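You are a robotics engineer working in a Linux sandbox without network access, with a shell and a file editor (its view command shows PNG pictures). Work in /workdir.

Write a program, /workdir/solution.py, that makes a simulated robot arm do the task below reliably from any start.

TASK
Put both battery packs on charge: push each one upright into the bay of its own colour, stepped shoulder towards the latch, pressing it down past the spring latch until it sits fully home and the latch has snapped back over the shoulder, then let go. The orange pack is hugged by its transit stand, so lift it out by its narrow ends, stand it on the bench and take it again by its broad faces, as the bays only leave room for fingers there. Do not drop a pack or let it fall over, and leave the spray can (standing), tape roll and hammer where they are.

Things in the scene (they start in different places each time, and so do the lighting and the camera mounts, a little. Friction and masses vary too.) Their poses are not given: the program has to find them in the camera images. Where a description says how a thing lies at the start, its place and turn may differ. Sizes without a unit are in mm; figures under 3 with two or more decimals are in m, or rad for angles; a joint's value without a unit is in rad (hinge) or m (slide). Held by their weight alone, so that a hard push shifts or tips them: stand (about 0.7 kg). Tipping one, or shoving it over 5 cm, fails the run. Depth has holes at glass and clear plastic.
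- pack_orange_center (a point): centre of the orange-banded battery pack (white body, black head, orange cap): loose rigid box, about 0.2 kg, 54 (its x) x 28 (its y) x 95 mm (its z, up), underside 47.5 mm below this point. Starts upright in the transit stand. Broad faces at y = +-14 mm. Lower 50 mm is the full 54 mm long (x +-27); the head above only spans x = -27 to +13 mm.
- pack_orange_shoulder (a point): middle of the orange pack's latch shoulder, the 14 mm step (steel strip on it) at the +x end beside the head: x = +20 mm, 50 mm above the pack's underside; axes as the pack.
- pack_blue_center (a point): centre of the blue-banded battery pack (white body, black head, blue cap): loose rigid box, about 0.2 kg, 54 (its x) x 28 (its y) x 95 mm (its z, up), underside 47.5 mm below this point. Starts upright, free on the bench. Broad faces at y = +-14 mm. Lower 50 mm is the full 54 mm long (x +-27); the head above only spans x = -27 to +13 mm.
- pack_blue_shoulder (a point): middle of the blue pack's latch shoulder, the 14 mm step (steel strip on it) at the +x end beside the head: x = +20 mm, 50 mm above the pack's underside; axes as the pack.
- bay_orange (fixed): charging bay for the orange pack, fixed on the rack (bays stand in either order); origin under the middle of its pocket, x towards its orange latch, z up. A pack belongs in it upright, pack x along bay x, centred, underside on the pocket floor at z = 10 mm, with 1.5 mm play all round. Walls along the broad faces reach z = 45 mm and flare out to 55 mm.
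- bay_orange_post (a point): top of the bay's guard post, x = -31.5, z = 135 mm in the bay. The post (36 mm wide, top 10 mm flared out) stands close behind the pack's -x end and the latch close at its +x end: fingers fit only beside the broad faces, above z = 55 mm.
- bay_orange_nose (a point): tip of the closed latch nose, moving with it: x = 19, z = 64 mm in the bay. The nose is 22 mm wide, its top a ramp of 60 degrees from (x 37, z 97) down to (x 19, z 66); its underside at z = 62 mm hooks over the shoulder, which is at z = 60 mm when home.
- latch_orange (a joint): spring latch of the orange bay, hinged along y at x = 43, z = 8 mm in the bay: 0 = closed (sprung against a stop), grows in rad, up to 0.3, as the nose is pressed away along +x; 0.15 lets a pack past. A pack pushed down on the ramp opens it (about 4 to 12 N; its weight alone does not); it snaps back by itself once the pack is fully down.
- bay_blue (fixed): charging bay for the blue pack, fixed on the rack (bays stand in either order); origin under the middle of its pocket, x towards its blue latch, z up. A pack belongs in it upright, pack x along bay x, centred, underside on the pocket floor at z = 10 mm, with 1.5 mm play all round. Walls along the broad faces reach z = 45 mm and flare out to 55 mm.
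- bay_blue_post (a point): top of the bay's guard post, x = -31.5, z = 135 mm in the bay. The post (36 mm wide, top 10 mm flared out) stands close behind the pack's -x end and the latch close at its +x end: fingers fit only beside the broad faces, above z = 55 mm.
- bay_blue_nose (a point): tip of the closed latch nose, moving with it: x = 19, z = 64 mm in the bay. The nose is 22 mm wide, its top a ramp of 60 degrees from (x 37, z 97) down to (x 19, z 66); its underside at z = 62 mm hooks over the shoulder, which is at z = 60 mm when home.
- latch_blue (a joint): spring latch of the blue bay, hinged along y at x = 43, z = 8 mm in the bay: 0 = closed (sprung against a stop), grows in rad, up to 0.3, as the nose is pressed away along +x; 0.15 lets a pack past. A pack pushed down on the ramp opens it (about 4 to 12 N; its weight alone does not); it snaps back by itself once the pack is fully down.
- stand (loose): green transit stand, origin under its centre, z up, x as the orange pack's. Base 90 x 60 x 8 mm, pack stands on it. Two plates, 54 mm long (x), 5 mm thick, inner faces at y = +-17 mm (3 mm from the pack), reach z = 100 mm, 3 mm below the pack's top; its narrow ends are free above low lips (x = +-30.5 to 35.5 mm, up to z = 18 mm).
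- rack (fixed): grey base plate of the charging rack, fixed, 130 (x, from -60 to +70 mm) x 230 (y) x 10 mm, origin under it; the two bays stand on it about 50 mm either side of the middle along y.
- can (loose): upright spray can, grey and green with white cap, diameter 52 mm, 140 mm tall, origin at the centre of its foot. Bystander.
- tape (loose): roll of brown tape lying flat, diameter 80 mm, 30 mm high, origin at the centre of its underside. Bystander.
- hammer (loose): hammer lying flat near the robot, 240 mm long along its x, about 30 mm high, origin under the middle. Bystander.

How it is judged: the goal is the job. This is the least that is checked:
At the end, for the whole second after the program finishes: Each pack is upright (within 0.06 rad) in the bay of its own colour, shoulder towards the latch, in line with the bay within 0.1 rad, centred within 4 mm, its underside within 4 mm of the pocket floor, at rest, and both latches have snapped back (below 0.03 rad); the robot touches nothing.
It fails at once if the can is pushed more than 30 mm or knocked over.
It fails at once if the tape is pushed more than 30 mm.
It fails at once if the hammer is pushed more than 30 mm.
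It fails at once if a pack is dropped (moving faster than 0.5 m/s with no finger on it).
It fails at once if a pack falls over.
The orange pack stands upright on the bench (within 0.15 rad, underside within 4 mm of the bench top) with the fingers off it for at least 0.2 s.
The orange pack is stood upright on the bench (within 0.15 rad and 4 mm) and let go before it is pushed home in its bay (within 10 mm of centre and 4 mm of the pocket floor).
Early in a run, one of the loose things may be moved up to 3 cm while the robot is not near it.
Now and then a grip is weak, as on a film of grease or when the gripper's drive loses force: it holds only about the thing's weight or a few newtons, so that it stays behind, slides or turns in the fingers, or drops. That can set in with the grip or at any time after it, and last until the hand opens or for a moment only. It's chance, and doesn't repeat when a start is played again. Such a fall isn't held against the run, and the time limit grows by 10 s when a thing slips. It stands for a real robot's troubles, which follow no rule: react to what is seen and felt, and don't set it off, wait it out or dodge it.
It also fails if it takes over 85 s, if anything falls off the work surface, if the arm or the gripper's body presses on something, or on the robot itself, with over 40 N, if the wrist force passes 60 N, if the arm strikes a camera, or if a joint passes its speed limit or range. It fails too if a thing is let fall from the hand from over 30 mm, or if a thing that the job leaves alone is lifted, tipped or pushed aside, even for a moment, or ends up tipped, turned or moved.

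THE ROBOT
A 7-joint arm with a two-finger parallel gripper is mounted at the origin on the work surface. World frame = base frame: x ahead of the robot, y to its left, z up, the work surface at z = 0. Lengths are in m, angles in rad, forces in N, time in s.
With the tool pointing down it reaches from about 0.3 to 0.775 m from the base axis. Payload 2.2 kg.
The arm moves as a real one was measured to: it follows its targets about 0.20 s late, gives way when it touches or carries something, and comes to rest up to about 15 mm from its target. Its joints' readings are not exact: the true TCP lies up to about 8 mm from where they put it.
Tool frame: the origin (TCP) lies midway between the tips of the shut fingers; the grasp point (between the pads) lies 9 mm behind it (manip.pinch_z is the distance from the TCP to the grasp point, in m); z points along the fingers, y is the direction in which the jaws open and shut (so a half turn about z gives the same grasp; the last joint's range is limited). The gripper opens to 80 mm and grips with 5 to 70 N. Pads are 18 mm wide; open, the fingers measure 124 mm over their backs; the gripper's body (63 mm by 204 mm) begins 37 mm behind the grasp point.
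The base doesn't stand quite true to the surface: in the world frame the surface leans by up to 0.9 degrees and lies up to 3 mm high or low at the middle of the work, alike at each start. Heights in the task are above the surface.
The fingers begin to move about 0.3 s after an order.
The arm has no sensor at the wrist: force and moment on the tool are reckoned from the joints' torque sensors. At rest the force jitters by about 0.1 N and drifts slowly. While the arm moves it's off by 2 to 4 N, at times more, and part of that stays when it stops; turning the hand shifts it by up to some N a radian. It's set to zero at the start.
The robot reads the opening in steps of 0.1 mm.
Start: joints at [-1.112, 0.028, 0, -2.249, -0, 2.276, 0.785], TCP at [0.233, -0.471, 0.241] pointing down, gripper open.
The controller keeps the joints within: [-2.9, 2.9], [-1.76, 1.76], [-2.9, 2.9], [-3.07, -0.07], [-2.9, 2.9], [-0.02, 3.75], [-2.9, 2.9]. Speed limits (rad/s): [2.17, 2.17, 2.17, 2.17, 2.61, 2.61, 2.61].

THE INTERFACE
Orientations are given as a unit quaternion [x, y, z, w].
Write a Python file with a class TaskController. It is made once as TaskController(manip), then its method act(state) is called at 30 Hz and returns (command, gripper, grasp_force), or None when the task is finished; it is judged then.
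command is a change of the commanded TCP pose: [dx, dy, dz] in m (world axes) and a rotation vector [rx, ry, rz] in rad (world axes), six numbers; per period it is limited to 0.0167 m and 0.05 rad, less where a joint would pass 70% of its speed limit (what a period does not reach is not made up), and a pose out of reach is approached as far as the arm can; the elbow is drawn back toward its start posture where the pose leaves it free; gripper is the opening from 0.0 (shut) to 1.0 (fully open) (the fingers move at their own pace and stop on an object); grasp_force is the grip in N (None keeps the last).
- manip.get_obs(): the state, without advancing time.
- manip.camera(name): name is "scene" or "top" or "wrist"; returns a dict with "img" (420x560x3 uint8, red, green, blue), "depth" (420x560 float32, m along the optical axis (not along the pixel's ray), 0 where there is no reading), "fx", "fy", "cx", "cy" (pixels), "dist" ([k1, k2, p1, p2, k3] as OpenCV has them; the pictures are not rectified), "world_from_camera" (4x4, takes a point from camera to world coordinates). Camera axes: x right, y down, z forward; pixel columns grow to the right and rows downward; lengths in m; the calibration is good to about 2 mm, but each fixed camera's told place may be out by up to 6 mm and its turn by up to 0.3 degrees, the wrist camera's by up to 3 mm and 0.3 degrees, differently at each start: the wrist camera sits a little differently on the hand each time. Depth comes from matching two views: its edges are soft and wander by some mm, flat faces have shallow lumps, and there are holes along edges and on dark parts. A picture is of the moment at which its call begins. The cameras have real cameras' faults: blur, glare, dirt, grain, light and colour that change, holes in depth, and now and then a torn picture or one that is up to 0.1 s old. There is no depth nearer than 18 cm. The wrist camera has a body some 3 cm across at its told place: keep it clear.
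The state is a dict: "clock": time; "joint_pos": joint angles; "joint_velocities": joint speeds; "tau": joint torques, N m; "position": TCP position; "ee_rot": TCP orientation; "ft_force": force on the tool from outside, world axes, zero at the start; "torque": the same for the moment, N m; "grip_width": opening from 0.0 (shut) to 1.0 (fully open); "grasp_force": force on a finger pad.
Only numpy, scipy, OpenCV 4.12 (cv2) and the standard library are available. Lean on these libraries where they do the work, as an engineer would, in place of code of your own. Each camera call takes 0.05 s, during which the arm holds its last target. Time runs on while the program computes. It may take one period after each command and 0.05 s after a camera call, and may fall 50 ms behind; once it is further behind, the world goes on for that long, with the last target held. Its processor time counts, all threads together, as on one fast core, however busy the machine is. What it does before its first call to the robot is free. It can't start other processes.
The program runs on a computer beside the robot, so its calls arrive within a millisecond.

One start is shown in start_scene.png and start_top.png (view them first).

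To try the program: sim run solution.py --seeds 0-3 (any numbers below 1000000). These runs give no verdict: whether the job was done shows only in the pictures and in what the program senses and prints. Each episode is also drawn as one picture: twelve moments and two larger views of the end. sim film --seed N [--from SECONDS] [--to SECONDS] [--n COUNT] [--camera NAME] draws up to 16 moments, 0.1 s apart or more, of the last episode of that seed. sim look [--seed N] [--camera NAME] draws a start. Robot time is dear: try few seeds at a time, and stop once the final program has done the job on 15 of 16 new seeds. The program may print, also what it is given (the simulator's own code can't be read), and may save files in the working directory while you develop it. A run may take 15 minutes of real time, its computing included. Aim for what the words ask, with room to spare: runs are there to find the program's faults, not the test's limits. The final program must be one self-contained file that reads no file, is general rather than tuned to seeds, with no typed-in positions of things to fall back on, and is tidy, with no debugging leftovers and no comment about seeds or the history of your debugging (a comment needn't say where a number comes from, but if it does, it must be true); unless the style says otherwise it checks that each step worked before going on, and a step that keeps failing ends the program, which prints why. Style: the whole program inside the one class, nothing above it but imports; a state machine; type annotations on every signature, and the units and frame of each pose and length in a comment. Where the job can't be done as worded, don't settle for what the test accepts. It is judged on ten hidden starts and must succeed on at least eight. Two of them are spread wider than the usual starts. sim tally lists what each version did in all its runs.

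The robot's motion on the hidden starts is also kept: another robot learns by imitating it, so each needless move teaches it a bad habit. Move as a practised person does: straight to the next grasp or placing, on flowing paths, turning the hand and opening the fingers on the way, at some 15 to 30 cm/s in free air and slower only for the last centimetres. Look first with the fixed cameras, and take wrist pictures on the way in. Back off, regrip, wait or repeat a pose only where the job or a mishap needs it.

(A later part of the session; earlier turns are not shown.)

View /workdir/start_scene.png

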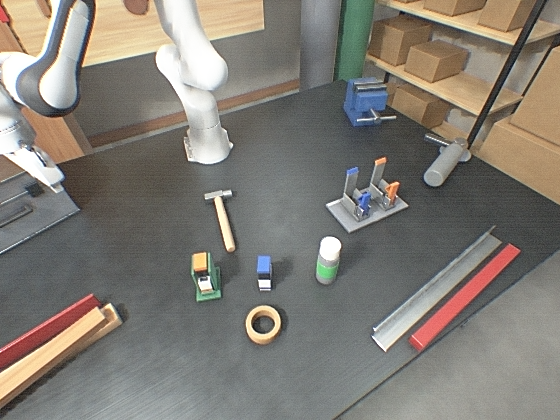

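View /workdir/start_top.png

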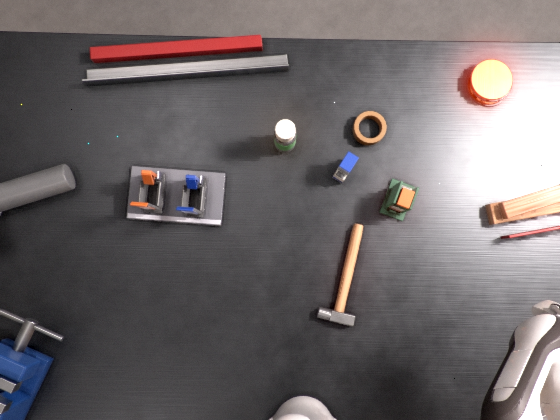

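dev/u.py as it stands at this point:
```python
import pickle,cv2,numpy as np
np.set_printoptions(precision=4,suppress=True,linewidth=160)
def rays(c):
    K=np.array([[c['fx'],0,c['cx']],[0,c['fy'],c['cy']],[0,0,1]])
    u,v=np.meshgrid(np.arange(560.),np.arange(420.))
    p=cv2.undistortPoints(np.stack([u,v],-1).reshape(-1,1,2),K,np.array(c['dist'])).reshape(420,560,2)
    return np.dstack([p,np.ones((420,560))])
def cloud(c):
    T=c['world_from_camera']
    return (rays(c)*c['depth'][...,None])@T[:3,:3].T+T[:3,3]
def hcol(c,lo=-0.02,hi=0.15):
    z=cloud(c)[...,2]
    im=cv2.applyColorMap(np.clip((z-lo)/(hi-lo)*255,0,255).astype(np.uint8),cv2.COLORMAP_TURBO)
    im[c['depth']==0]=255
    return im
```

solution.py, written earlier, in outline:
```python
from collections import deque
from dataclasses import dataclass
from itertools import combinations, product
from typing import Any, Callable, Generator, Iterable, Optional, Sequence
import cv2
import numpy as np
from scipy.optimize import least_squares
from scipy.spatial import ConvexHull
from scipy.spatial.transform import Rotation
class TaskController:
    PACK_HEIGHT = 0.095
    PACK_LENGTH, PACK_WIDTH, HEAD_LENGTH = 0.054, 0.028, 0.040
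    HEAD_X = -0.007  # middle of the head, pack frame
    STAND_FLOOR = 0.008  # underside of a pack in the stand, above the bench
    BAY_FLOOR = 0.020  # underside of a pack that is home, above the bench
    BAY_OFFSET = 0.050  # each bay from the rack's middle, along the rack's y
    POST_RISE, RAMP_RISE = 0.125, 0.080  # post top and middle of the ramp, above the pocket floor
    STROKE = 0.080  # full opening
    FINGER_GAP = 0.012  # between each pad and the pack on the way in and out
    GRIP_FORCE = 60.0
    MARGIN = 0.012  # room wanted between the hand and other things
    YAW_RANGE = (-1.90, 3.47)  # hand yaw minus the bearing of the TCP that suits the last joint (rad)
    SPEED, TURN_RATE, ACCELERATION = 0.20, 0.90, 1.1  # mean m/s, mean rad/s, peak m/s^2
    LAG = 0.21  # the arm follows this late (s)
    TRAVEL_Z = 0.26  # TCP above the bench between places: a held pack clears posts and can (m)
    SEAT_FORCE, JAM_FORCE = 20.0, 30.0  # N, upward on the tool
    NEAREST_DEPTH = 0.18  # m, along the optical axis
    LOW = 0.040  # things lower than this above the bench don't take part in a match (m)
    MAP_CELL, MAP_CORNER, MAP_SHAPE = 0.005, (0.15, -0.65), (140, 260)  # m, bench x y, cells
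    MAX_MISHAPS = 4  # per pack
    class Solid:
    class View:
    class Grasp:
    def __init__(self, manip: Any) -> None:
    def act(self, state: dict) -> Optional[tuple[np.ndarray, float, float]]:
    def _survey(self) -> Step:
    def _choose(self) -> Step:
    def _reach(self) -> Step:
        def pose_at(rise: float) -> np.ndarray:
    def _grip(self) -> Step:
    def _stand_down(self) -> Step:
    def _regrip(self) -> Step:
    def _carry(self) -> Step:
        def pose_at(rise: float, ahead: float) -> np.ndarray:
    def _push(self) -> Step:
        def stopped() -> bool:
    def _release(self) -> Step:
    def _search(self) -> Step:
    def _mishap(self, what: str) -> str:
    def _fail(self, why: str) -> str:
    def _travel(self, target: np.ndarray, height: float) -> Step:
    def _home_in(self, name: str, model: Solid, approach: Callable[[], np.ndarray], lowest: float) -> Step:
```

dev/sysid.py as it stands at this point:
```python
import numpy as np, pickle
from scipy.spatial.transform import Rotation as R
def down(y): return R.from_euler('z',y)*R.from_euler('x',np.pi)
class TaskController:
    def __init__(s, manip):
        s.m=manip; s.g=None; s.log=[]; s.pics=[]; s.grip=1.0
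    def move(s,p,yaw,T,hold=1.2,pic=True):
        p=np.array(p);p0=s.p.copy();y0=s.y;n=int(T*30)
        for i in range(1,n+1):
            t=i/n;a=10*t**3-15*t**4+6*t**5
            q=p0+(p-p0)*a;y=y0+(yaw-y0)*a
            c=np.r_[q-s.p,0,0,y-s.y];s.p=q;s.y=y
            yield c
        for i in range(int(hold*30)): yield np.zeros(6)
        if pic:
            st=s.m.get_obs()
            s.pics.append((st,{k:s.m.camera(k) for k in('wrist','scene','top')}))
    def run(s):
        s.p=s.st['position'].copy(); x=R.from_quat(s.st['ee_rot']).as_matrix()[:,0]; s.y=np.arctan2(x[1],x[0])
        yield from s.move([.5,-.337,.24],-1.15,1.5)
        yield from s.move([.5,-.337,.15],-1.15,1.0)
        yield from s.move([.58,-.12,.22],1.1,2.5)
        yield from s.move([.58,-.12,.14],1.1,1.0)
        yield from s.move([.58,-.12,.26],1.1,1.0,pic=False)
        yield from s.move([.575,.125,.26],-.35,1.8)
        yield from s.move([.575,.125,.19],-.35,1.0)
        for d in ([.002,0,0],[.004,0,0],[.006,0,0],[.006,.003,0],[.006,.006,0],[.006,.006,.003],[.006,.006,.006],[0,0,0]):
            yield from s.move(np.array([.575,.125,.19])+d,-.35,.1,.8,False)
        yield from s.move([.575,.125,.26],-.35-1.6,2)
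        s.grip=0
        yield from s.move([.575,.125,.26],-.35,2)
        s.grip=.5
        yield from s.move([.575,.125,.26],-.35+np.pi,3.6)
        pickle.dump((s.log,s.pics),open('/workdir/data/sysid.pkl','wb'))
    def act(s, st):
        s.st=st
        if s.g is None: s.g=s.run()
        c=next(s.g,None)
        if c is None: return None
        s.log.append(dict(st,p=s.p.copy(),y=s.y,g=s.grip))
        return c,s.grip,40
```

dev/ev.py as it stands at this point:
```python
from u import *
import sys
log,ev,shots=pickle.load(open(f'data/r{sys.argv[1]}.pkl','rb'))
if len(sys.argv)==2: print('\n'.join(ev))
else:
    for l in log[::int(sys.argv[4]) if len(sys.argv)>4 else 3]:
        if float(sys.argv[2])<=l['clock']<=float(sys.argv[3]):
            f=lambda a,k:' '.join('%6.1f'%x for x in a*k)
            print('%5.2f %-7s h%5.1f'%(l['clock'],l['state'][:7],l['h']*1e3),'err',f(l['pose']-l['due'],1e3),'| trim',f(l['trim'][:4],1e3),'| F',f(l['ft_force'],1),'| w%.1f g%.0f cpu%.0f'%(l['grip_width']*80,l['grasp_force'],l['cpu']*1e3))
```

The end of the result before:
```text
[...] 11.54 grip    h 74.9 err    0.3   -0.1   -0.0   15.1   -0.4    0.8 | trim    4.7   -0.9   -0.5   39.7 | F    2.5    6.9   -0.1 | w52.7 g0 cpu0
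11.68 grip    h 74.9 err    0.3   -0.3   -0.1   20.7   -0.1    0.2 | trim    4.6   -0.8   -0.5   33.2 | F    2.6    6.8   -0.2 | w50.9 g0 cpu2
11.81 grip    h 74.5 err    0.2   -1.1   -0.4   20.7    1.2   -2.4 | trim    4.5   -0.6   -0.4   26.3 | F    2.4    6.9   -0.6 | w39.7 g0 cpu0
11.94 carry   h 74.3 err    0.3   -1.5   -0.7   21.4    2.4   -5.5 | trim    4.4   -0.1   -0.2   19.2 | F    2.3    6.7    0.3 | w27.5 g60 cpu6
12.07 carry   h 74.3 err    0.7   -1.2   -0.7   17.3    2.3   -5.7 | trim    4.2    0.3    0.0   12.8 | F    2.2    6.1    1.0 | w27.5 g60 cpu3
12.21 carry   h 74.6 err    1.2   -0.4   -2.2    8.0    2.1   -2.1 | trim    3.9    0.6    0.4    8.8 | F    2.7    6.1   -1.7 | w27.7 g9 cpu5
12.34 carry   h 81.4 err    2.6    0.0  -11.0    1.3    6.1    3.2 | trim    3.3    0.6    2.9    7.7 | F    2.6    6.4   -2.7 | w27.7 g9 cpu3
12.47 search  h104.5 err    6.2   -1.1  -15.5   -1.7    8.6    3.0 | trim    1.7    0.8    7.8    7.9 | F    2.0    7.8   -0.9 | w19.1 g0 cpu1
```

```bash
cd /workdir; cat > dev/arm.py <<'E'
from u import *
from scipy.spatial.transform import Rotation as R
from scipy.optimize import least_squares
from scipy import signal
import sys; sys.path.insert(0,'/workdir')
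from solution import TaskController as TC
DH=[(0,.333,0),(0,0,-1),(0,.316,1),(.0825,0,1),(-.0825,.384,-1),(0,0,1),(.088,0,1)]
def jac(q):
    T=np.eye(4);zs=[];os=[]
    for (a,d,al),t in zip(DH,q):
        ca,sa=np.cos(al*np.pi/2),np.sin(al*np.pi/2);c,s=np.cos(t),np.sin(t)
        T=T@np.array([[c,-s,0,a],[s*ca,c*ca,-sa,-d*sa],[s*sa,c*sa,ca,d*ca],[0,0,0,1]]);zs.append(T[:3,2]);os.append(T[:3,3])
    p=T[:3,3]+T[:3,2]*(.107+.1034+.0088);zs=np.array(zs)
    return p,np.vstack([np.cross(zs,p-np.array(os)).T,zs.T])
log,_=pickle.load(open('data/sysid.pkl','rb'))
log=[l for l in log if l['clock']<29]
print(jac(log[300]['joint_pos'])[0],log[300]['position'])
t=np.array([l['clock'] for l in log]);q=np.array([l['joint_pos'] for l in log]);qd=np.array([l['joint_velocities'] for l in log])
S=np.array([np.r_[l['p'],0,0,l['y']] for l in log])
Y=np.array([np.r_[l['position'],(R.from_quat(l['ee_rot'])*(R.from_euler('z',l['y'])*R.from_euler('x',np.pi)).inv()).as_rotvec()+[0,0,l['y']]] for l in log])
J=np.array([jac(x)[1] for x in q])
tt=np.arange(0,t[-1]+.1,1/300);U=S[np.clip(np.searchsorted(t,tt,'right')-1,0,None)]
def lti(L,w,z):
    b,a=signal.bilinear([w*w],[1,2*z*w,w*w],300);y=signal.lfilter(b,a,U-U[0],axis=0)+U[0]
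    return np.array([np.interp(t-L,tt,y[:,k]) for k in range(6)]).T
def play(q0):
    s=np.zeros_like(q)
    for i in range(1,len(q)): s[i]=np.clip(s[i-1]+(q[i]-q[i-1])/q0,-1,1)
    return s
W=np.array([1,1,1,.2,.2,0.]);
for q0 in(.001,.003):
  s=play(q0)
  for name,n in(('lti',0),('fric',7),('fric+visc',14)):
    def res(x):
        e=Y-lti(*x[:3]);p=np.r_[x[3:],np.zeros(14-n)]
        e+=np.einsum('nij,nj->ni',J,p[:7]*s+p[7:]*qd)
        return (e*W).ravel()*1e3
    f=least_squares(res,np.r_[.05,12,.8,np.zeros(n)],x_scale=np.r_[.01,1,.1,np.full(n,.002)])
    r=res(f.x).reshape(-1,6);print(q0,name,f.x.round(4),r.std(0).round(2),np.abs(r).max(0).round(1))
print(np.c_[t,q][::30].round(3))
E
python3 dev/arm.py; sim film --seed 1 --from 11.9 --to 13.7 --n 12 --camera wrist
```

```text
[ 0.5782 -0.1202  0.138 ] [ 0.5782 -0.1202  0.138 ]
0.001 lti [ 0.1058 11.5749  0.6064] [3.48 4.37 2.51 1.84 1.96 0.  ] [10.3 11.   8.9  3.7  4.   0. ]
0.001 fric [ 0.1552 29.1673  1.0569 -0.0021  0.0018 -0.0066  0.0018  0.0143  0.0112  0.1466] [2.73 3.15 2.04 0.84 1.03 0.  ] [ 8.2 10.   7.9  3.7  3.5  0. ]
0.001 fric+visc [ 0.1627 17.7424  0.6233  0.002   0.0016 -0.0025  0.0015  0.0145  0.0108  0.0677 -0.0338  0.0131 -0.0365  0.0335 -0.0074  0.0399  0.454 ] [2.6  2.72 2.15 0.83 1.11 0.  ] [7.6 7.3 7.9 3.7 3.6 0. ]
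0.003 lti [ 0.1058 11.5749  0.6064] [3.48 4.37 2.51 1.84 1.96 0.  ] [10.3 11.   8.9  3.7  4.   0. ]
0.003 fric [ 0.1562 42.8736  1.5424 -0.0021  0.0018 -0.0066  0.0007  0.0143  0.0105  0.1401] [2.92 3.21 1.99 0.85 0.94 0.  ] [ 8.7 10.4  7.5  3.8  3.2  0. ]
0.003 fric+visc [ 0.1674 19.5165  0.6469  0.002   0.0017 -0.0025  0.0003  0.0145  0.0101  0.0755 -0.0345  0.0136 -0.037   0.0381 -0.0056  0.04    0.3677] [2.79 2.73 2.1  0.85 1.05 0.  ] [7.9 6.7 8.3 3.8 3.5 0. ]
[[ 0.    -1.112  0.029  0.    -2.249 -0.     2.276  0.785]
 [ 1.    -0.929  0.079  0.144 -2.187 -0.001  2.276  1.118]
 [ 2.    -0.754  0.236  0.167 -1.984 -0.033  2.226  1.355]
 [ 3.15  -0.706  0.237  0.118 -1.983 -0.033  2.226  1.355]
 [ 4.15  -0.67   0.388  0.079 -2.009 -0.033  2.379  1.355]
 [ 5.3   -0.649  0.388  0.058 -2.009 -0.033  2.38   1.355]
 [ 6.3   -0.623  0.357  0.136 -2.025 -0.048  2.38   0.914]
 [ 7.3   -0.533  0.266  0.309 -2.04  -0.085  2.3   -0.18 ]
 [ 8.3   -0.446  0.262  0.254 -2.025 -0.085  2.284 -0.373]
 [ 9.45  -0.373  0.259  0.177 -2.025 -0.076  2.284 -0.383]
 [10.45  -0.317  0.38   0.117 -2.055 -0.076  2.418 -0.383]
 [11.6   -0.285  0.38   0.083 -2.055 -0.062  2.419 -0.392]
 [12.6   -0.268  0.192  0.069 -1.988 -0.034  2.191 -0.411]
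 [13.6   -0.253  0.192  0.052 -1.988 -0.031  2.189 -0.414]
 [14.6   -0.09   0.183  0.059 -2.006 -0.021  2.188  0.302]
 [15.6    0.123  0.177  0.088 -2.012 -0.021  2.188  1.385]
 [16.6    0.14   0.177  0.068 -2.012 -0.021  2.188  1.389]
 [17.75   0.157  0.273  0.05  -2.049 -0.021  2.304  1.389]
 [18.75   0.167  0.281  0.039 -2.05  -0.021  2.314  1.389]
 [19.9    0.174  0.281  0.032 -2.05  -0.021  2.314  1.389]
 [20.9    0.178  0.281  0.027 -2.05  -0.021  2.315  1.389]
 [21.9    0.181  0.281  0.023 -2.049 -0.021  2.315  1.389]
 [22.9    0.188  0.281  0.022 -2.048 -0.02   2.315  1.391]
 [23.9    0.192  0.281  0.021 -2.044 -0.02   2.315  1.394]
 [24.9    0.194  0.281  0.02  -2.04  -0.02   2.315  1.394]
 [25.9    0.194  0.281  0.013 -2.047 -0.019  2.315  1.394]
 [26.9    0.2    0.281  0.004 -2.047 -0.013  2.315  1.489]
 [27.9    0.298  0.202 -0.097 -2.016  0.01   2.222  2.696]
 [28.9    0.693  0.196 -0.509 -2.01   0.106  2.186  2.885]]
picture: /workdir/pics/part_0_1.png
```

```bash
cd /workdir; python3 - <<'E'
s=open('dev/sysid.py').read()
a=s.index("        yield from s.move([.5,-.337,.24]");b=s.index("    def act")
s=s[:a]+'''        for p,y,T,h in[([.52,-.3,.30],-1.3,1.8,.5),([.52,-.3,.17],-1.3,1.0,.6),([.52,-.3,.30],-1.3,.9,.5),([.52,-.3,.17],-1.3,2,.6),([.52,-.3,.30],-1.3,2,.3),
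            ([.4,.0,.3],-.3,2,.4),([.4,0,.17],-.3,1,.5),([.4,0,.17],.8,2,.5),([.4,0,.3],.8,1,.2),([.6,.22,.3],0,2,.5),([.6,.22,.19],0,1.5,.6),([.6,.22,.32],0,1,.7),([.61,.22,.32],0,.3,.6),([.61,.23,.32],0,.3,.6),([.6,.22,.32],0,.3,.6)]:
            yield from s.move(p,y,T,h,False)
        import os; i=0
        while os.path.exists(f'/workdir/data/id{i}.pkl'): i+=1
        pickle.dump((s.log,s.pics),open(f'/workdir/data/id{i}.pkl','wb'))
'''+s[b:]
open('dev/sysid2.py','w').write(s)
s=open('dev/arm.py').read()
s=s.replace("'data/sysid.pkl'","sys.argv[1]").replace("print(np.c_[t,q][::30].round(3))","").replace("0.]);",".03]);")
s+='''
if len(sys.argv)>2:
    e=(Y-lti(*f.x[:3]))*1e3
    for i in range(0,len(t),6): print('%.1f'%t[i],(S[i,:3]*1e3).round(),e[i].round(1),r[i,:3].round(1),s[i].round(1))
'''
open('dev/arm.py','w').write(s)
E
sim run dev/sysid2.py --seeds 2-3 | grep seed; python3 dev/arm.py data/id0.pkl v;python3 dev/arm.py data/id1.pkl
```

View /workdir/pics/part_0_1.png

```text
seed 2: ran (28.1 s)
seed 3: ran (28.1 s)
seed 2 drawn, picture: /workdir/pics/film_18_2.png
seed 3 drawn, picture: /workdir/pics/film_18_3.png
[ 0.5207 -0.3025  0.2929] [ 0.5207 -0.3025  0.2929]
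0.001 lti [ 0.162  16.7831  0.5608] [3.75 2.8  2.06 2.12 2.75 0.31] [11.4 12.9  7.2  5.5  7.5  0.9]
0.001 fric [ 0.2243 40.1739  0.411  -0.0067 -0.0009 -0.0085  0.0018  0.0082  0.008   0.0085] [2.99 2.48 2.36 1.48 1.81 0.34] [8.9 9.  9.  4.2 6.6 1.1]
0.001 fric+visc [ 0.2251 53.0863  0.6089  0.0015 -0.0022 -0.0014  0.0017  0.008   0.0062  0.0127 -0.0714  0.0139 -0.0198  0.0043  0.0388  0.0232 -0.034 ] [2.33 1.8  2.56 1.46 1.9  0.2 ] [6.4 5.9 9.6 3.8 5.6 0.6]
0.003 lti [ 0.162  16.7831  0.5608] [3.75 2.8  2.06 2.12 2.75 0.31] [11.4 12.9  7.2  5.5  7.5  0.9]
0.003 fric [ 0.223  44.2656  0.503  -0.0068 -0.001  -0.0092  0.0019  0.0073  0.0081  0.0091] [2.95 2.5  2.4  1.59 1.89 0.34] [8.7 9.  9.1 4.3 6.9 1.2]
0.003 fric+visc [ 0.2086 46.0254  0.9197  0.0016 -0.0024 -0.002   0.002   0.0067  0.0065  0.0137 -0.0727  0.015  -0.0124  0.0045  0.0653  0.0239 -0.0344] [2.32 1.81 2.57 1.6  1.98 0.18] [6.3 6.3 9.8 4.  5.8 0.6]
0.0 [ 232. -471.  240.] [-0.  -0.  -0.   1.6  0.8  0. ] [-0.1 -0.  -0. ] [0. 0. 0. 0. 0. 0. 0.]
0.2 [ 238. -468.  241.] [-0.  -0.  -0.   1.6  0.8  0. ] [-0.  0. -0.] [-0. -0.  0. -0.  0. -0. -0.]
0.4 [ 259. -455.  246.] [ 0.8  0.2 -0.4  1.6  0.6  5.1] [-1.2 -0.8 -0.4] [ 0.4  0.   1.  -0.   0.  -0.   0.9]
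0.6 [ 301. -430.  255.] [ 5.   1.4 -3.6  1.8  0.   6.9] [-2.  -2.5 -3.6] [ 1.  -0.1  1.   0.   0.  -0.   1. ]
0.8 [ 356. -397.  266.] [12.   4.5 -6.2 -1.  -2.7  8.5] [ 0.1 -2.2 -7. ] [ 1. -1.  1.  1.  0. -1.  1.]
1.0 [ 416. -362.  278.] [16.1  9.  -4.2 -3.  -6.4 10.8] [ 2.7 -0.9 -5.1] [ 1. -1.  1.  1.  0. -1.  1.]
1.2 [ 467. -331.  289.] [ 13.5  14.4   1.3  -5.4 -13.7  12.2] [1.5 2.4 2.3] [ 1.  1.  1.  1. -0. -1.  1.]
1.4 [ 503. -310.  296.] [  8.1  16.    3.2  -1.5 -20.2  13. ] [-1.9  3.6  3.4] [ 1.  1.  1.  1. -1. -1.  1.]
1.6 [ 518. -301.  300.] [  2.2  12.5   1.1   2.2 -19.7  14.2] [-4.6  3.2  1.2] [ 1.  1.  1.  1. -1. -1.  1.]
1.8 [ 520. -300.  300.] [ -1.3   7.8  -1.7   6.4 -17.8  14.6] [-4.2  4.2 -0.9] [ 1.  1.  1.  1. -1. -1.  1.]
2.0 [ 520. -300.  300.] [ -2.    4.5  -3.1   8.9 -16.3  12.9] [-2.9  4.4 -1.5] [ 1.  1. -1.  1. -1. -1.  1.]
2.2 [ 520. -300.  300.] [ -2.5   2.5  -3.1   7.8 -14.7   9.8] [-3.5  2.  -1.3] [ 1.  1. -1.  1. -1. -1.  1.]
2.4 [ 520. -300.  298.] [ -2.4   2.3  -3.    6.  -13.6   9.8] [-3.6  1.6 -1.2] [ 1.  1. -1.  1. -1. -1.  1.]
2.6 [ 520. -300.  273.] [ -2.4   2.4  -3.9   5.9 -10.6  10. ] [-3.5  1.8 -2.5] [ 1.  1. -1.  1. -1. -1.  1.]
2.8 [ 520. -300.  227.] [-2.1  2.2 -4.5 13.6 -0.9  9.6] [-0.7  0.4 -4.8] [ 1.  1. -1. -1. -1.  1.  1.]
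3.0 [ 520. -300.  186.] [-1.4  1.9 -7.2 20.3  1.2  8.6] [ 0.5 -0.4 -8.6] [ 1.  1. -1. -1. -1.  1.  1.]
3.2 [ 520. -300.  170.] [-2.1  2.2 -8.4 25.2  6.4  8.2] [-0.7  0.6 -9.4] [ 1.  1. -1. -1. -1.  1.  1.]
3.4 [ 520. -300.  170.] [-1.6  2.2 -5.4 27.3  8.7  8.2] [-0.6  1.6 -4.6] [ 1.  1. -1. -1. -1.  1.  1.]
3.6 [ 520. -300.  170.] [-0.9  1.9 -3.7 23.8  7.3  8.8] [ 0.1  1.6 -2.5] [ 1.  1. -1. -1. -1.  1.  1.]
3.8 [ 520. -300.  170.] [-0.8  1.7 -3.7 21.4  8.   9.2] [ 0.2  1.4 -2.6] [ 1.  1. -1. -1. -1.  1.  1.]
4.0 [ 520. -300.  173.] [-0.9  1.4 -3.9 19.4  9.1  9.4] [ 0.2  1.3 -2.7] [ 1.  1. -1. -1. -1.  1.  1.]
4.2 [ 520. -300.  205.] [-0.7  1.1 -3.4 16.5  8.5  9.6] [ 0.4  1.3 -2.7] [ 1.   0.3 -1.  -1.  -1.   1.   1. ]
4.4 [ 520. -300.  257.] [ 2.2 -1.3 -2.5  6.3  0.  10. ] [ 0.7  0.4 -1.6] [ 1. -1. -1.  1. -1. -1.  1.]
4.6 [ 520. -300.  294.] [ 3.6 -3.5  1.  -4.4 -0.7  9.9] [ 1.3 -1.6  2.6] [ 1. -1. -1.  1. -1. -1.  1.]
4.8 [ 520. -300.  300.] [  1.7  -3.    2.6 -15.1  -4.3   9.5] [ 0.1 -1.9  3. ] [ 1. -1. -1.  1. -1. -1.  1.]
5.0 [ 520. -300.  300.] [ -0.   -1.9  -1.  -17.2  -3.5   9.3] [-0.6 -1.  -2.1] [ 1.  -1.  -1.   1.  -0.9 -1.   1. ]
5.2 [ 520. -300.  300.] [ -0.7  -2.   -1.7 -16.2  -0.5   8.7] [-1.  -1.  -2.5] [ 1.  -0.8 -1.   1.  -0.8 -1.   1. ]
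5.4 [ 520. -300.  300.] [ -0.7  -2.   -1.7 -16.2  -0.2   8.1] [-1.  -0.8 -2.5] [ 1.  -0.8 -1.   1.  -0.6 -1.   1. ]
5.6 [ 520. -300.  295.] [ -0.7  -1.9  -1.8 -16.2  -0.    7.8] [-0.8 -0.6 -2.5] [ 1.  -0.8 -1.   1.  -0.4 -1.   1. ]
5.8 [ 520. -300.  284.] [ -0.8  -1.8  -1.6 -14.2   3.4   7.6] [-0.8 -0.3 -0.9] [ 1.   0.5 -1.   1.  -0.2 -1.   1. ]
6.0 [ 520. -300.  266.] [-2.1 -1.  -1.8 -7.2 14.9  7.7] [-1.3  0.2 -1.6] [ 1.   1.  -1.  -0.7 -0.2  0.1  1. ]
6.2 [ 520. -300.  243.] [-2.2 -0.8 -3.1 -4.3 18.1  8.2] [ 0.1 -0.3 -2.9] [ 1.   1.  -1.  -1.  -0.2  1.   1. ]
6.4 [ 520. -300.  219.] [-2.1 -0.6 -4.6 -2.3 18.5  8.7] [ 0.3 -0.2 -4.6] [ 1.   1.  -1.  -1.  -0.1  1.   1. ]
6.6 [ 520. -300.  197.] [-2.2 -0.4 -5.1 -0.4 18.4  9. ] [ 0.2  0.2 -5.2] [ 1.   1.  -1.  -1.  -0.2  1.   1. ]
6.8 [ 520. -300.  181.] [-2.3 -0.2 -4.5  1.2 18.2  9.3] [-0.1  0.5 -4.5] [ 1.   1.  -1.  -1.  -0.2  1.   1. ]
7.0 [ 520. -300.  172.] [-2.3 -0.1 -3.2  2.2 18.1  9.4] [-0.2  0.8 -2.9] [ 1.   1.  -1.  -1.  -0.2  1.   1. ]
7.2 [ 520. -300.  170.] [-2.1 -0.2 -1.6  2.5 18.   9.4] [-0.2  0.8 -0.8] [ 1.   1.  -1.  -1.  -0.2  1.   1. ]
7.4 [ 520. -300.  170.] [-1.8 -0.4 -0.   2.  17.8  9.4] [-0.   0.7  1.1] [ 1.   1.  -1.  -1.  -0.1  1.   1. ]
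7.6 [ 520. -300.  170.] [-1.7 -0.5  0.4  1.2 17.6  9.5] [0.1 0.7 1.5] [ 1.   1.  -1.  -1.  -0.1  1.   1. ]
7.8 [ 520. -300.  170.] [-1.7 -0.6  0.4  0.7 17.7  9.6] [0.1 0.6 1.5] [ 1.   1.  -1.  -1.  -0.2  1.   1. ]
8.0 [ 520. -300.  170.] [-1.7 -0.6  0.4  0.3 18.   9.6] [0.  0.5 1.5] [ 1.   1.  -1.  -1.  -0.2  1.   1. ]
8.2 [ 520. -300.  175.] [-1.7 -0.6  0.3 -0.  18.2  9.6] [-0.   0.5  1.4] [ 1.   1.  -1.  -1.  -0.1  1.   1. ]
8.4 [ 520. -300.  186.] [-1.7 -0.6 -2.2 -0.1 18.1  9.3] [ 0.1  0.7 -1.1] [ 1.  1. -1. -1.  0.  1.  1.]
8.6 [ 520. -300.  204.] [-0.3 -1.5 -5.4 -5.1 10.   8.8] [ 1.3  0.1 -6.1] [ 1.  -1.  -1.  -0.8  0.2  1.   1. ]
8.8 [ 520. -300.  227.] [  1.2  -2.6  -4.9 -10.2   2.8   8. ] [ 1.   0.2 -4.9] [ 1.  -1.  -1.   1.   0.5 -1.   1. ]
9.0 [ 520. -300.  251.] [  1.5  -2.9  -2.7 -12.3   1.5   6.9] [ 1.2  0.3 -2.6] [ 1.  -1.  -1.   1.   0.9 -1.   1. ]
9.2 [ 520. -300.  273.] [  1.3  -2.8  -1.6 -13.7   1.2   5.8] [ 1.1  0.6 -1.6] [ 1. -1. -1.  1.  1. -1.  1.]
9.4 [ 520. -300.  289.] [  1.   -2.7  -1.9 -14.8   1.2   4.8] [ 0.9  0.7 -2.2] [ 1. -1. -1.  1.  1. -1.  1.]
9.6 [ 520. -300.  298.] [  0.7  -2.5  -3.2 -15.4   1.2   4.1] [ 1.   0.8 -3.8] [ 1. -1. -1.  1.  1. -1.  1.]
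9.8 [ 520. -300.  300.] [  0.6  -2.5  -5.  -15.6   1.5   3.7] [ 1.2  0.7 -5.9] [ 1. -1. -1.  1.  1. -1.  1.]
10.0 [ 520. -300.  300.] [  0.7  -2.5  -6.7 -15.4   2.1   3.5] [ 1.4  0.5 -7.8] [ 1. -1. -1.  1.  1. -1.  1.]
10.2 [ 520. -300.  300.] [  0.6  -2.4  -7.1 -15.1   2.8   3.5] [ 1.3  0.6 -8.2] [ 1. -1. -1.  1.  1. -1.  1.]
10.4 [ 518. -296.  300.] [  0.6  -2.4  -7.1 -15.1   2.8   3.5] [ 1.3  0.6 -8.2] [ 1. -1. -1.  1.  1. -1.  1.]
10.6 [ 511. -279.  300.] [  2.   -1.9  -7.  -14.6   3.5   3. ] [ 1.8 -0.4 -8. ] [ 1.  -1.  -1.   1.   1.  -1.   0.6]
10.8 [ 498. -244.  300.] [  5.5  -1.6  -6.7 -12.7   8.    9.7] [ 2.3 -2.2 -8.4] [ 1.  -1.  -0.5 -1.   1.  -1.  -1. ]
11.0 [ 478. -196.  300.] [ 7.2  1.9 -6.5 -6.8 21.6 19.7] [ 2.  -2.3 -6.8] [ 1. -1.  1. -1.  1. -1. -1.]
11.2 [ 456. -141.  300.] [ 8.7  6.8 -4.5 -2.9 32.4 26.6] [ 5.1 -1.3 -3.1] [ 1.  -1.   1.  -1.   1.   0.7 -1. ]
11.4 [435. -87. 300.] [ 9.3 10.9 -3.  -3.4 36.3 27.8] [ 6.   0.2 -1.4] [ 1. -1.  1. -1.  1.  1. -1.]
11.6 [417. -43. 300.] [ 7.7 12.4 -2.1 -6.7 37.3 22.5] [ 5.5  1.1 -1. ] [ 1. -1.  1. -1.  1.  1. -1.]
11.8 [406. -14. 300.] [  5.3  10.2  -1.6 -11.2  34.3  11.8] [ 4.6  0.6 -1.2] [ 1. -1.  1. -1.  1.  1. -1.]
12.0 [401.  -2. 300.] [  3.3   5.3  -1.3 -14.7  29.3  -1.3] [ 3.6 -0.8 -1.7] [ 1. -1.  1. -1.  1.  1. -1.]
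12.2 [400.   0. 300.] [  2.2   0.6  -1.2 -17.8  26.  -11.3] [ 2.9 -1.1 -2.1] [ 1. -1.  1. -1.  1.  1. -1.]
12.4 [400.   0. 300.] [  1.8  -0.7  -1.5 -17.8  24.4 -13.4] [ 2.5 -0.2 -2.8] [ 1. -1. -0. -1.  1.  1. -1.]
12.6 [400.   0. 300.] [  1.6  -1.1  -1.6 -13.4  23.9 -13.7] [ 2.3 -0.1 -3. ] [ 1. -1. -1. -1.  1.  1. -1.]
12.8 [400.   0. 289.] [  1.6  -0.7  -1.7  -9.2  22.9 -13.1] [ 2.4  0.3 -3. ] [ 1. -1. -1. -1.  1.  1. -1.]
13.0 [400.   0. 251.] [  0.8  -0.4  -3.8  -6.7  14.5 -11.8] [ 2.7  0.6 -4.7] [ 1.  -0.5 -1.  -1.   1.   1.  -1. ]
13.2 [400.   0. 204.] [-1.  -0.  -5.1 -4.4  5.2 -9.3] [ 2.5  0.8 -5.7] [ 1.  1. -1. -1.  1.  1. -1.]
13.4 [400.   0. 175.] [-3.   0.3 -5.1  1.1  6.5 -7.6] [ 0.1  1.5 -6.4] [ 1.  1. -1. -1.  1.  1. -1.]
13.6 [400.   0. 170.] [-3.9  0.6 -2.6  6.8 15.  -6.8] [-2.3  1.4 -3.2] [ 1.   1.  -1.  -1.   0.3  1.  -1. ]
13.8 [400.   0. 170.] [-3.1  0.6 -1.8  8.9 19.  -5.7] [-2.1  0.7 -1.2] [ 1.   1.  -1.  -1.  -0.6  1.  -1. ]
14.0 [400.   0. 170.] [-2.6  0.8 -1.6  9.2 17.  -4.2] [-1.8  0.8 -0.9] [ 1.  1. -1. -1. -1.  1. -1.]
14.2 [400.   0. 170.] [-2.5  0.8 -1.6  9.3 16.7 -3. ] [-1.7  1.  -0.8] [ 1.  1. -1. -1. -1.  1. -1.]
14.4 [400.   0. 170.] [-2.5  0.8 -1.5  8.5 16.8 -1.5] [-1.7  0.7 -0.8] [ 1.  1. -1. -1. -1.  1. -1.]
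14.6 [400.   0. 170.] [-2.5  1.5 -1.5  5.2 17.  -0.1] [-1.7  0.7 -0.8] [ 1.  1. -1. -1. -1.  1. -1.]
14.8 [400.   0. 170.] [-2.5  1.8 -1.4  3.9 17.   9.8] [-1.7  0.7 -0.7] [ 1.  1. -1. -1. -1.  1. -1.]
15.0 [400.   0. 170.] [-2.5  1.5 -1.3  3.3 16.9 17.3] [-1.6 -0.  -0.6] [ 1.  1. -1. -1. -1.  1. -1.]
15.2 [400.   0. 170.] [-2.4  1.4 -1.3  3.1 16.7 19. ] [-1.6 -0.4 -0.5] [ 1.  1. -1. -1. -1.  1. -1.]
15.4 [400.   0. 170.] [-2.4  1.4 -1.2  3.4 16.4 14.3] [-1.5 -0.2 -0.5] [ 1.  1. -1. -1. -1.  1. -1.]
15.6 [400.   0. 170.] [-2.3  1.4 -1.2  4.  16.1  4.2] [-1.5  0.4 -0.5] [ 1.  1. -1. -1. -1.  1. -1.]
15.8 [400.   0. 170.] [-2.3  1.4 -1.2  4.7 15.8 -8.6] [-1.4  1.2 -0.4] [ 1.  1. -1. -1. -1.  1. -1.]
16.0 [400.   0. 170.] [ -2.2   1.5  -1.2   5.3  15.5 -20.1] [-1.4  2.1 -0.4] [ 1.  1. -1. -1. -1.  1. -1.]
16.2 [400.   0. 170.] [ -2.2   1.5  -1.2   5.6  15.4 -25. ] [-1.4  2.5 -0.4] [ 1.  1. -1. -1. -1.  1. -1.]
16.4 [400.   0. 170.] [ -2.2   1.5  -1.2   5.6  15.4 -21.6] [-1.4  2.5 -0.4] [ 1.  1. -1. -1. -1.  1. -1.]
16.6 [400.   0. 170.] [ -2.2   1.5  -1.2   5.6  15.4 -20.3] [-1.4  2.5 -0.5] [ 1.  1. -1. -1. -1.  1. -1.]
16.8 [400.   0. 181.] [ -2.2   1.5  -1.2   5.6  15.4 -19.8] [-1.4  2.5 -0.4] [ 1.  1. -1. -1. -1.  1. -1.]
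17.0 [400.   0. 219.] [ -0.5   1.5  -2.    6.    9.1 -19.6] [-2.5  2.5 -2.7] [ 1.  -1.  -1.   0.1 -1.  -0.9 -1. ]
17.2 [400.   0. 266.] [  3.2   1.8  -2.6   7.8  10.5 -19.1] [ 0.2  2.7 -1.6] [ 1. -1. -1.  1. -1. -1. -1.]
17.4 [400.   0. 295.] [  5.8   2.   -0.   10.7   3.6 -18.2] [2.5 2.7 1.3] [ 1. -1. -1.  1. -1. -1. -1.]
17.6 [400.   0. 300.] [  3.9   2.2  -0.2  12.8  -8.1 -17.2] [1.9 2.6 0.2] [ 1.  -1.  -0.9  1.  -1.  -1.  -1. ]
17.8 [400.   0. 300.] [  1.6   2.5  -2.9  13.1 -10.5 -16.2] [ 0.8  2.6 -3.5] [ 1.  -1.  -0.7  1.  -1.  -1.  -1. ]
18.0 [403.   3. 300.] [  1.2   2.7  -3.2  12.7  -8.6 -15.5] [ 0.4  2.7 -3.8] [ 1.  -1.  -0.4  1.  -1.  -1.  -1. ]
18.2 [414.  16. 300.] [ 0.2  3.2 -3.1 10.5 -8.9 -7.3] [-0.5  1.9 -3.7] [ 1.  -0.9  1.   1.  -1.  -1.  -0.8]
18.4 [437.  41. 300.] [ -2.    2.3  -1.4   0.8 -10.5  -4.8] [-2.3  0.5 -0.8] [ 1.  1.  1.  1. -1. -1.  1.]
18.6 [469.  76. 300.] [ -3.5   1.3   1.2 -12.  -11.2  -9.7] [-3.6 -0.2  0.9] [ 1.   1.   1.   1.   0.4 -1.   1. ]
18.8 [506. 117. 300.] [ -4.4   1.9   3.2 -16.8 -13.1 -11.7] [-3.7 -2.   2. ] [ 1.  1.  1.  1.  1. -1.  1.]
19.0 [542. 156. 300.] [ -4.4   4.    3.6  -8.4 -19.8 -11.2] [-2.9 -1.7  1.7] [ 1.  1.  1.  1.  1. -1.  1.]
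19.2 [572. 189. 300.] [ -4.9   5.6   2.2  10.3 -22.4  -8.3] [-2.6 -3.8 -0.2] [ 1.   1.   1.   1.  -0.1 -1.   1. ]
19.4 [591. 210. 300.] [ -6.    3.8   0.3  16.4 -16.3  -0.4] [-3.6 -6.  -1.7] [ 1.  1.  1.  1. -1. -1.  1.]
19.6 [599. 219. 300.] [-6.8  2.6 -1.8 19.4 -9.4  8.9] [-5.2 -4.3 -2.6] [ 1.   1.   0.8  1.  -1.  -1.   1. ]
19.8 [600. 220. 300.] [-6.1  0.9 -3.4 20.6 -4.3 14.6] [-6.1 -1.3 -2.7] [ 1.  1. -1.  1. -1. -1.  1.]
20.0 [600. 220. 300.] [-4.2 -0.5 -3.7 19.2 -2.5 13.8] [-4.7 -1.2 -2. ] [ 1.  1. -1.  1. -1. -1.  1.]
20.2 [600. 220. 300.] [-3.2 -1.2 -2.9 16.7 -3.1 12.1] [-3.7 -1.8 -1.1] [ 1.  1. -1.  1. -1. -1.  1.]
20.4 [600. 220. 299.] [-3.  -1.3 -2.8 14.3 -4.  11.9] [-3.5 -1.9 -0.9] [ 1.  1. -1.  1. -1. -1.  1.]
20.6 [600. 220. 292.] [-3.  -1.5 -3.  11.9 -4.1 11.8] [-3.5 -2.  -1.3] [ 1.  1. -1.  1. -1. -1.  1.]
20.8 [600. 220. 273.] [-3.2 -1.8 -3.1  8.   2.3 11.5] [-3.8 -2.2 -1.9] [ 1.  1. -1.  1. -1. -1.  1.]
21.0 [600. 220. 247.] [-2.5 -1.6 -2.8  4.3 12.6 11.1] [-0.7 -0.9 -2.5] [ 1.   1.  -1.  -0.8 -1.   1.   1. ]
21.2 [600. 220. 221.] [-1.6 -1.3 -4.9  4.1 16.  10.7] [ 0.3 -0.4 -5. ] [ 1.  1. -1. -1. -1.  1.  1.]
21.4 [600. 220. 201.] [-1.6 -1.2 -5.9  4.3 18.5 10.3] [ 0.1 -0.2 -6. ] [ 1.  1. -1. -1. -1.  1.  1.]
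21.6 [600. 220. 191.] [-1.7 -1.2 -4.6  4.2 19.6 10. ] [-0.4 -0.3 -4.3] [ 1.  1. -1. -1. -1.  1.  1.]
21.8 [600. 220. 190.] [-1.5 -1.2 -2.2  3.4 19.5  9.9] [-0.7 -0.2 -1.3] [ 1.  1. -1. -1. -1.  1.  1.]
22.0 [600. 220. 190.] [-1.1 -1.2 -0.3  2.2 17.8 10. ] [-0.4 -0.1  0.9] [ 1.  1. -1. -1. -1.  1.  1.]
22.2 [600. 220. 190.] [-1.  -1.2 -0.3  0.8 16.8 10.2] [-0.3 -0.1  0.9] [ 1.  1. -1. -1. -1.  1.  1.]
22.4 [600. 220. 190.] [-0.9 -1.4 -0.4 -0.7 16.2 10.2] [-0.3 -0.3  0.8] [ 1.  1. -1. -1. -1.  1.  1.]
22.6 [600. 220. 201.] [-0.9 -1.5 -0.4 -2.  15.8 10.3] [-0.3 -0.3  0.8] [ 1.  1. -1. -1. -1.  1.  1.]
22.8 [600. 220. 239.] [ 0.3 -1.2 -1.9 -1.3  9.8 10.4] [ 0.9  0.1 -1.8] [ 1.  -0.5 -1.  -0.5 -1.   1.   1. ]
23.0 [600. 220. 286.] [ 3.5 -0.6 -2.1 -1.  -0.5 10.2] [ 0.8 -0.5 -1.2] [ 1. -1. -1.  1. -1. -1.  1.]
23.2 [600. 220. 315.] [ 4.1 -1.   2.3 -3.4 -8.2  9.7] [ 1.3 -1.3  3.3] [ 1. -1. -1.  1. -1. -1.  1.]
23.4 [600. 220. 320.] [  2.2  -1.8   2.3  -4.7 -14.6   9.3] [ 0.3 -1.8  2. ] [ 1. -1. -1.  1. -1. -1.  1.]
23.6 [600. 220. 320.] [  1.3  -2.2  -2.   -6.4 -13.5   9.2] [ 0.1 -1.8 -3.2] [ 1. -1. -1.  1. -1. -1.  1.]
23.8 [600. 220. 320.] [  1.   -2.5  -2.4  -7.8 -11.8   8.8] [-0.1 -2.1 -3.5] [ 1. -1. -1.  1. -1. -1.  1.]
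24.0 [600. 220. 320.] [  1.   -2.6  -2.4  -8.4 -11.8   8.7] [-0.1 -2.1 -3.5] [ 1. -1. -1.  1. -1. -1.  1.]
24.2 [604. 220. 320.] [  1.   -2.7  -2.4  -8.9 -12.    8.7] [-0.1 -2.3 -3.5] [ 1. -1. -1.  1. -1. -1.  1.]
24.4 [610. 220. 320.] [  1.   -3.4  -2.3  -9.4 -12.5   7.1] [-0.2 -2.5 -2.7] [ 1.  -0.3 -1.   1.  -1.  -1.   1. ]
24.6 [610. 220. 320.] [ -3.3  -4.2  -2.4  -9.7 -13.4   3.4] [-4.4 -3.4 -0.9] [ 1.  1. -1.  1. -1. -1.  1.]
24.8 [610. 220. 320.] [ -2.2  -4.   -3.2 -10.  -12.6   3.1] [-3.3 -3.4 -1.4] [ 1.  1. -1.  1. -1. -1.  1.]
25.0 [610. 220. 320.] [ -2.1  -3.7  -3.  -10.  -12.6   3.2] [-3.2 -3.  -1.1] [ 1.   1.  -1.   1.  -0.9 -1.   1. ]
25.2 [610. 229. 320.] [ -2.1  -3.2  -2.8  -9.8 -12.6   3.6] [-3.1 -2.8 -1. ] [ 1.   1.  -1.   1.  -0.7 -1.   1. ]
25.4 [610. 230. 320.] [ -2.5  -3.2  -2.5  -8.5 -12.6  11.9] [-3.  -4.1 -0.8] [ 1.   1.  -1.   1.  -0.3 -1.   1. ]
25.6 [610. 230. 320.] [ -2.5  -3.3  -2.9  -8.5 -12.3  17.2] [-3.9 -2.  -1. ] [ 1.   1.  -1.   1.  -0.3 -1.   1. ]
25.8 [610. 230. 320.] [ -2.   -3.9  -3.   -8.7 -12.1  16.1] [-3.5 -2.3 -1. ] [ 1.   1.  -1.   1.  -0.3 -1.   1. ]
26.0 [606. 226. 320.] [ -1.9  -4.2  -2.8  -8.5 -12.1  15.3] [-3.4 -2.4 -0.9] [ 1.   1.  -1.   1.  -0.2 -1.   1. ]
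26.2 [600. 220. 320.] [ -0.5  -4.7  -3.   -9.5 -11.5  12.8] [-2.1 -2.8 -1.2] [ 1.   1.  -1.   0.9 -0.2 -1.   1. ]
26.4 [600. 220. 320.] [  8.1   0.5  -4.9 -12.1  -8.1   7.6] [ 5.7  2.1 -4.6] [ 1.   0.9 -1.  -0.5 -0.  -1.   1. ]
26.6 [600. 220. 320.] [  8.1   0.4  -5.2 -12.3  -7.2   7. ] [ 5.4  1.8 -5.6] [ 1.   0.7 -1.  -1.   0.1 -1.   1. ]
[ 0.5207 -0.3025  0.2929] [ 0.5207 -0.3025  0.2929]
0.001 lti [ 0.1619 16.7548  0.5613] [3.75 2.8  2.06 2.12 2.75 0.31] [11.5 12.9  7.2  5.5  7.5  0.9]
0.001 fric [ 0.2242 40.2098  0.412  -0.0067 -0.0009 -0.0085  0.0018  0.0082  0.008   0.0085] [2.99 2.48 2.36 1.48 1.81 0.34] [8.9 9.  8.9 4.2 6.6 1.1]
0.001 fric+visc [ 0.2251 53.0723  0.6104  0.0015 -0.0022 -0.0014  0.0017  0.008   0.0062  0.0127 -0.0714  0.0138 -0.02    0.0043  0.0392  0.0232 -0.034 ] [2.34 1.8  2.56 1.46 1.9  0.2 ] [6.4 5.9 9.6 3.9 5.6 0.6]
0.003 lti [ 0.1619 16.7548  0.5613] [3.75 2.8  2.06 2.12 2.75 0.31] [11.5 12.9  7.2  5.5  7.5  0.9]
0.003 fric [ 0.223  44.3611  0.5039 -0.0068 -0.001  -0.0092  0.0019  0.0073  0.0081  0.0091] [2.95 2.5  2.4  1.59 1.89 0.34] [8.7 9.  9.1 4.3 6.9 1.2]
0.003 fric+visc [ 0.2094 45.9966  0.9048  0.0016 -0.0023 -0.002   0.002   0.0067  0.0065  0.0137 -0.073   0.0148 -0.0128  0.0043  0.0664  0.0236 -0.0346] [2.32 1.81 2.57 1.6  1.98 0.18] [6.3 6.4 9.8 4.  5.8 0.6]
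```

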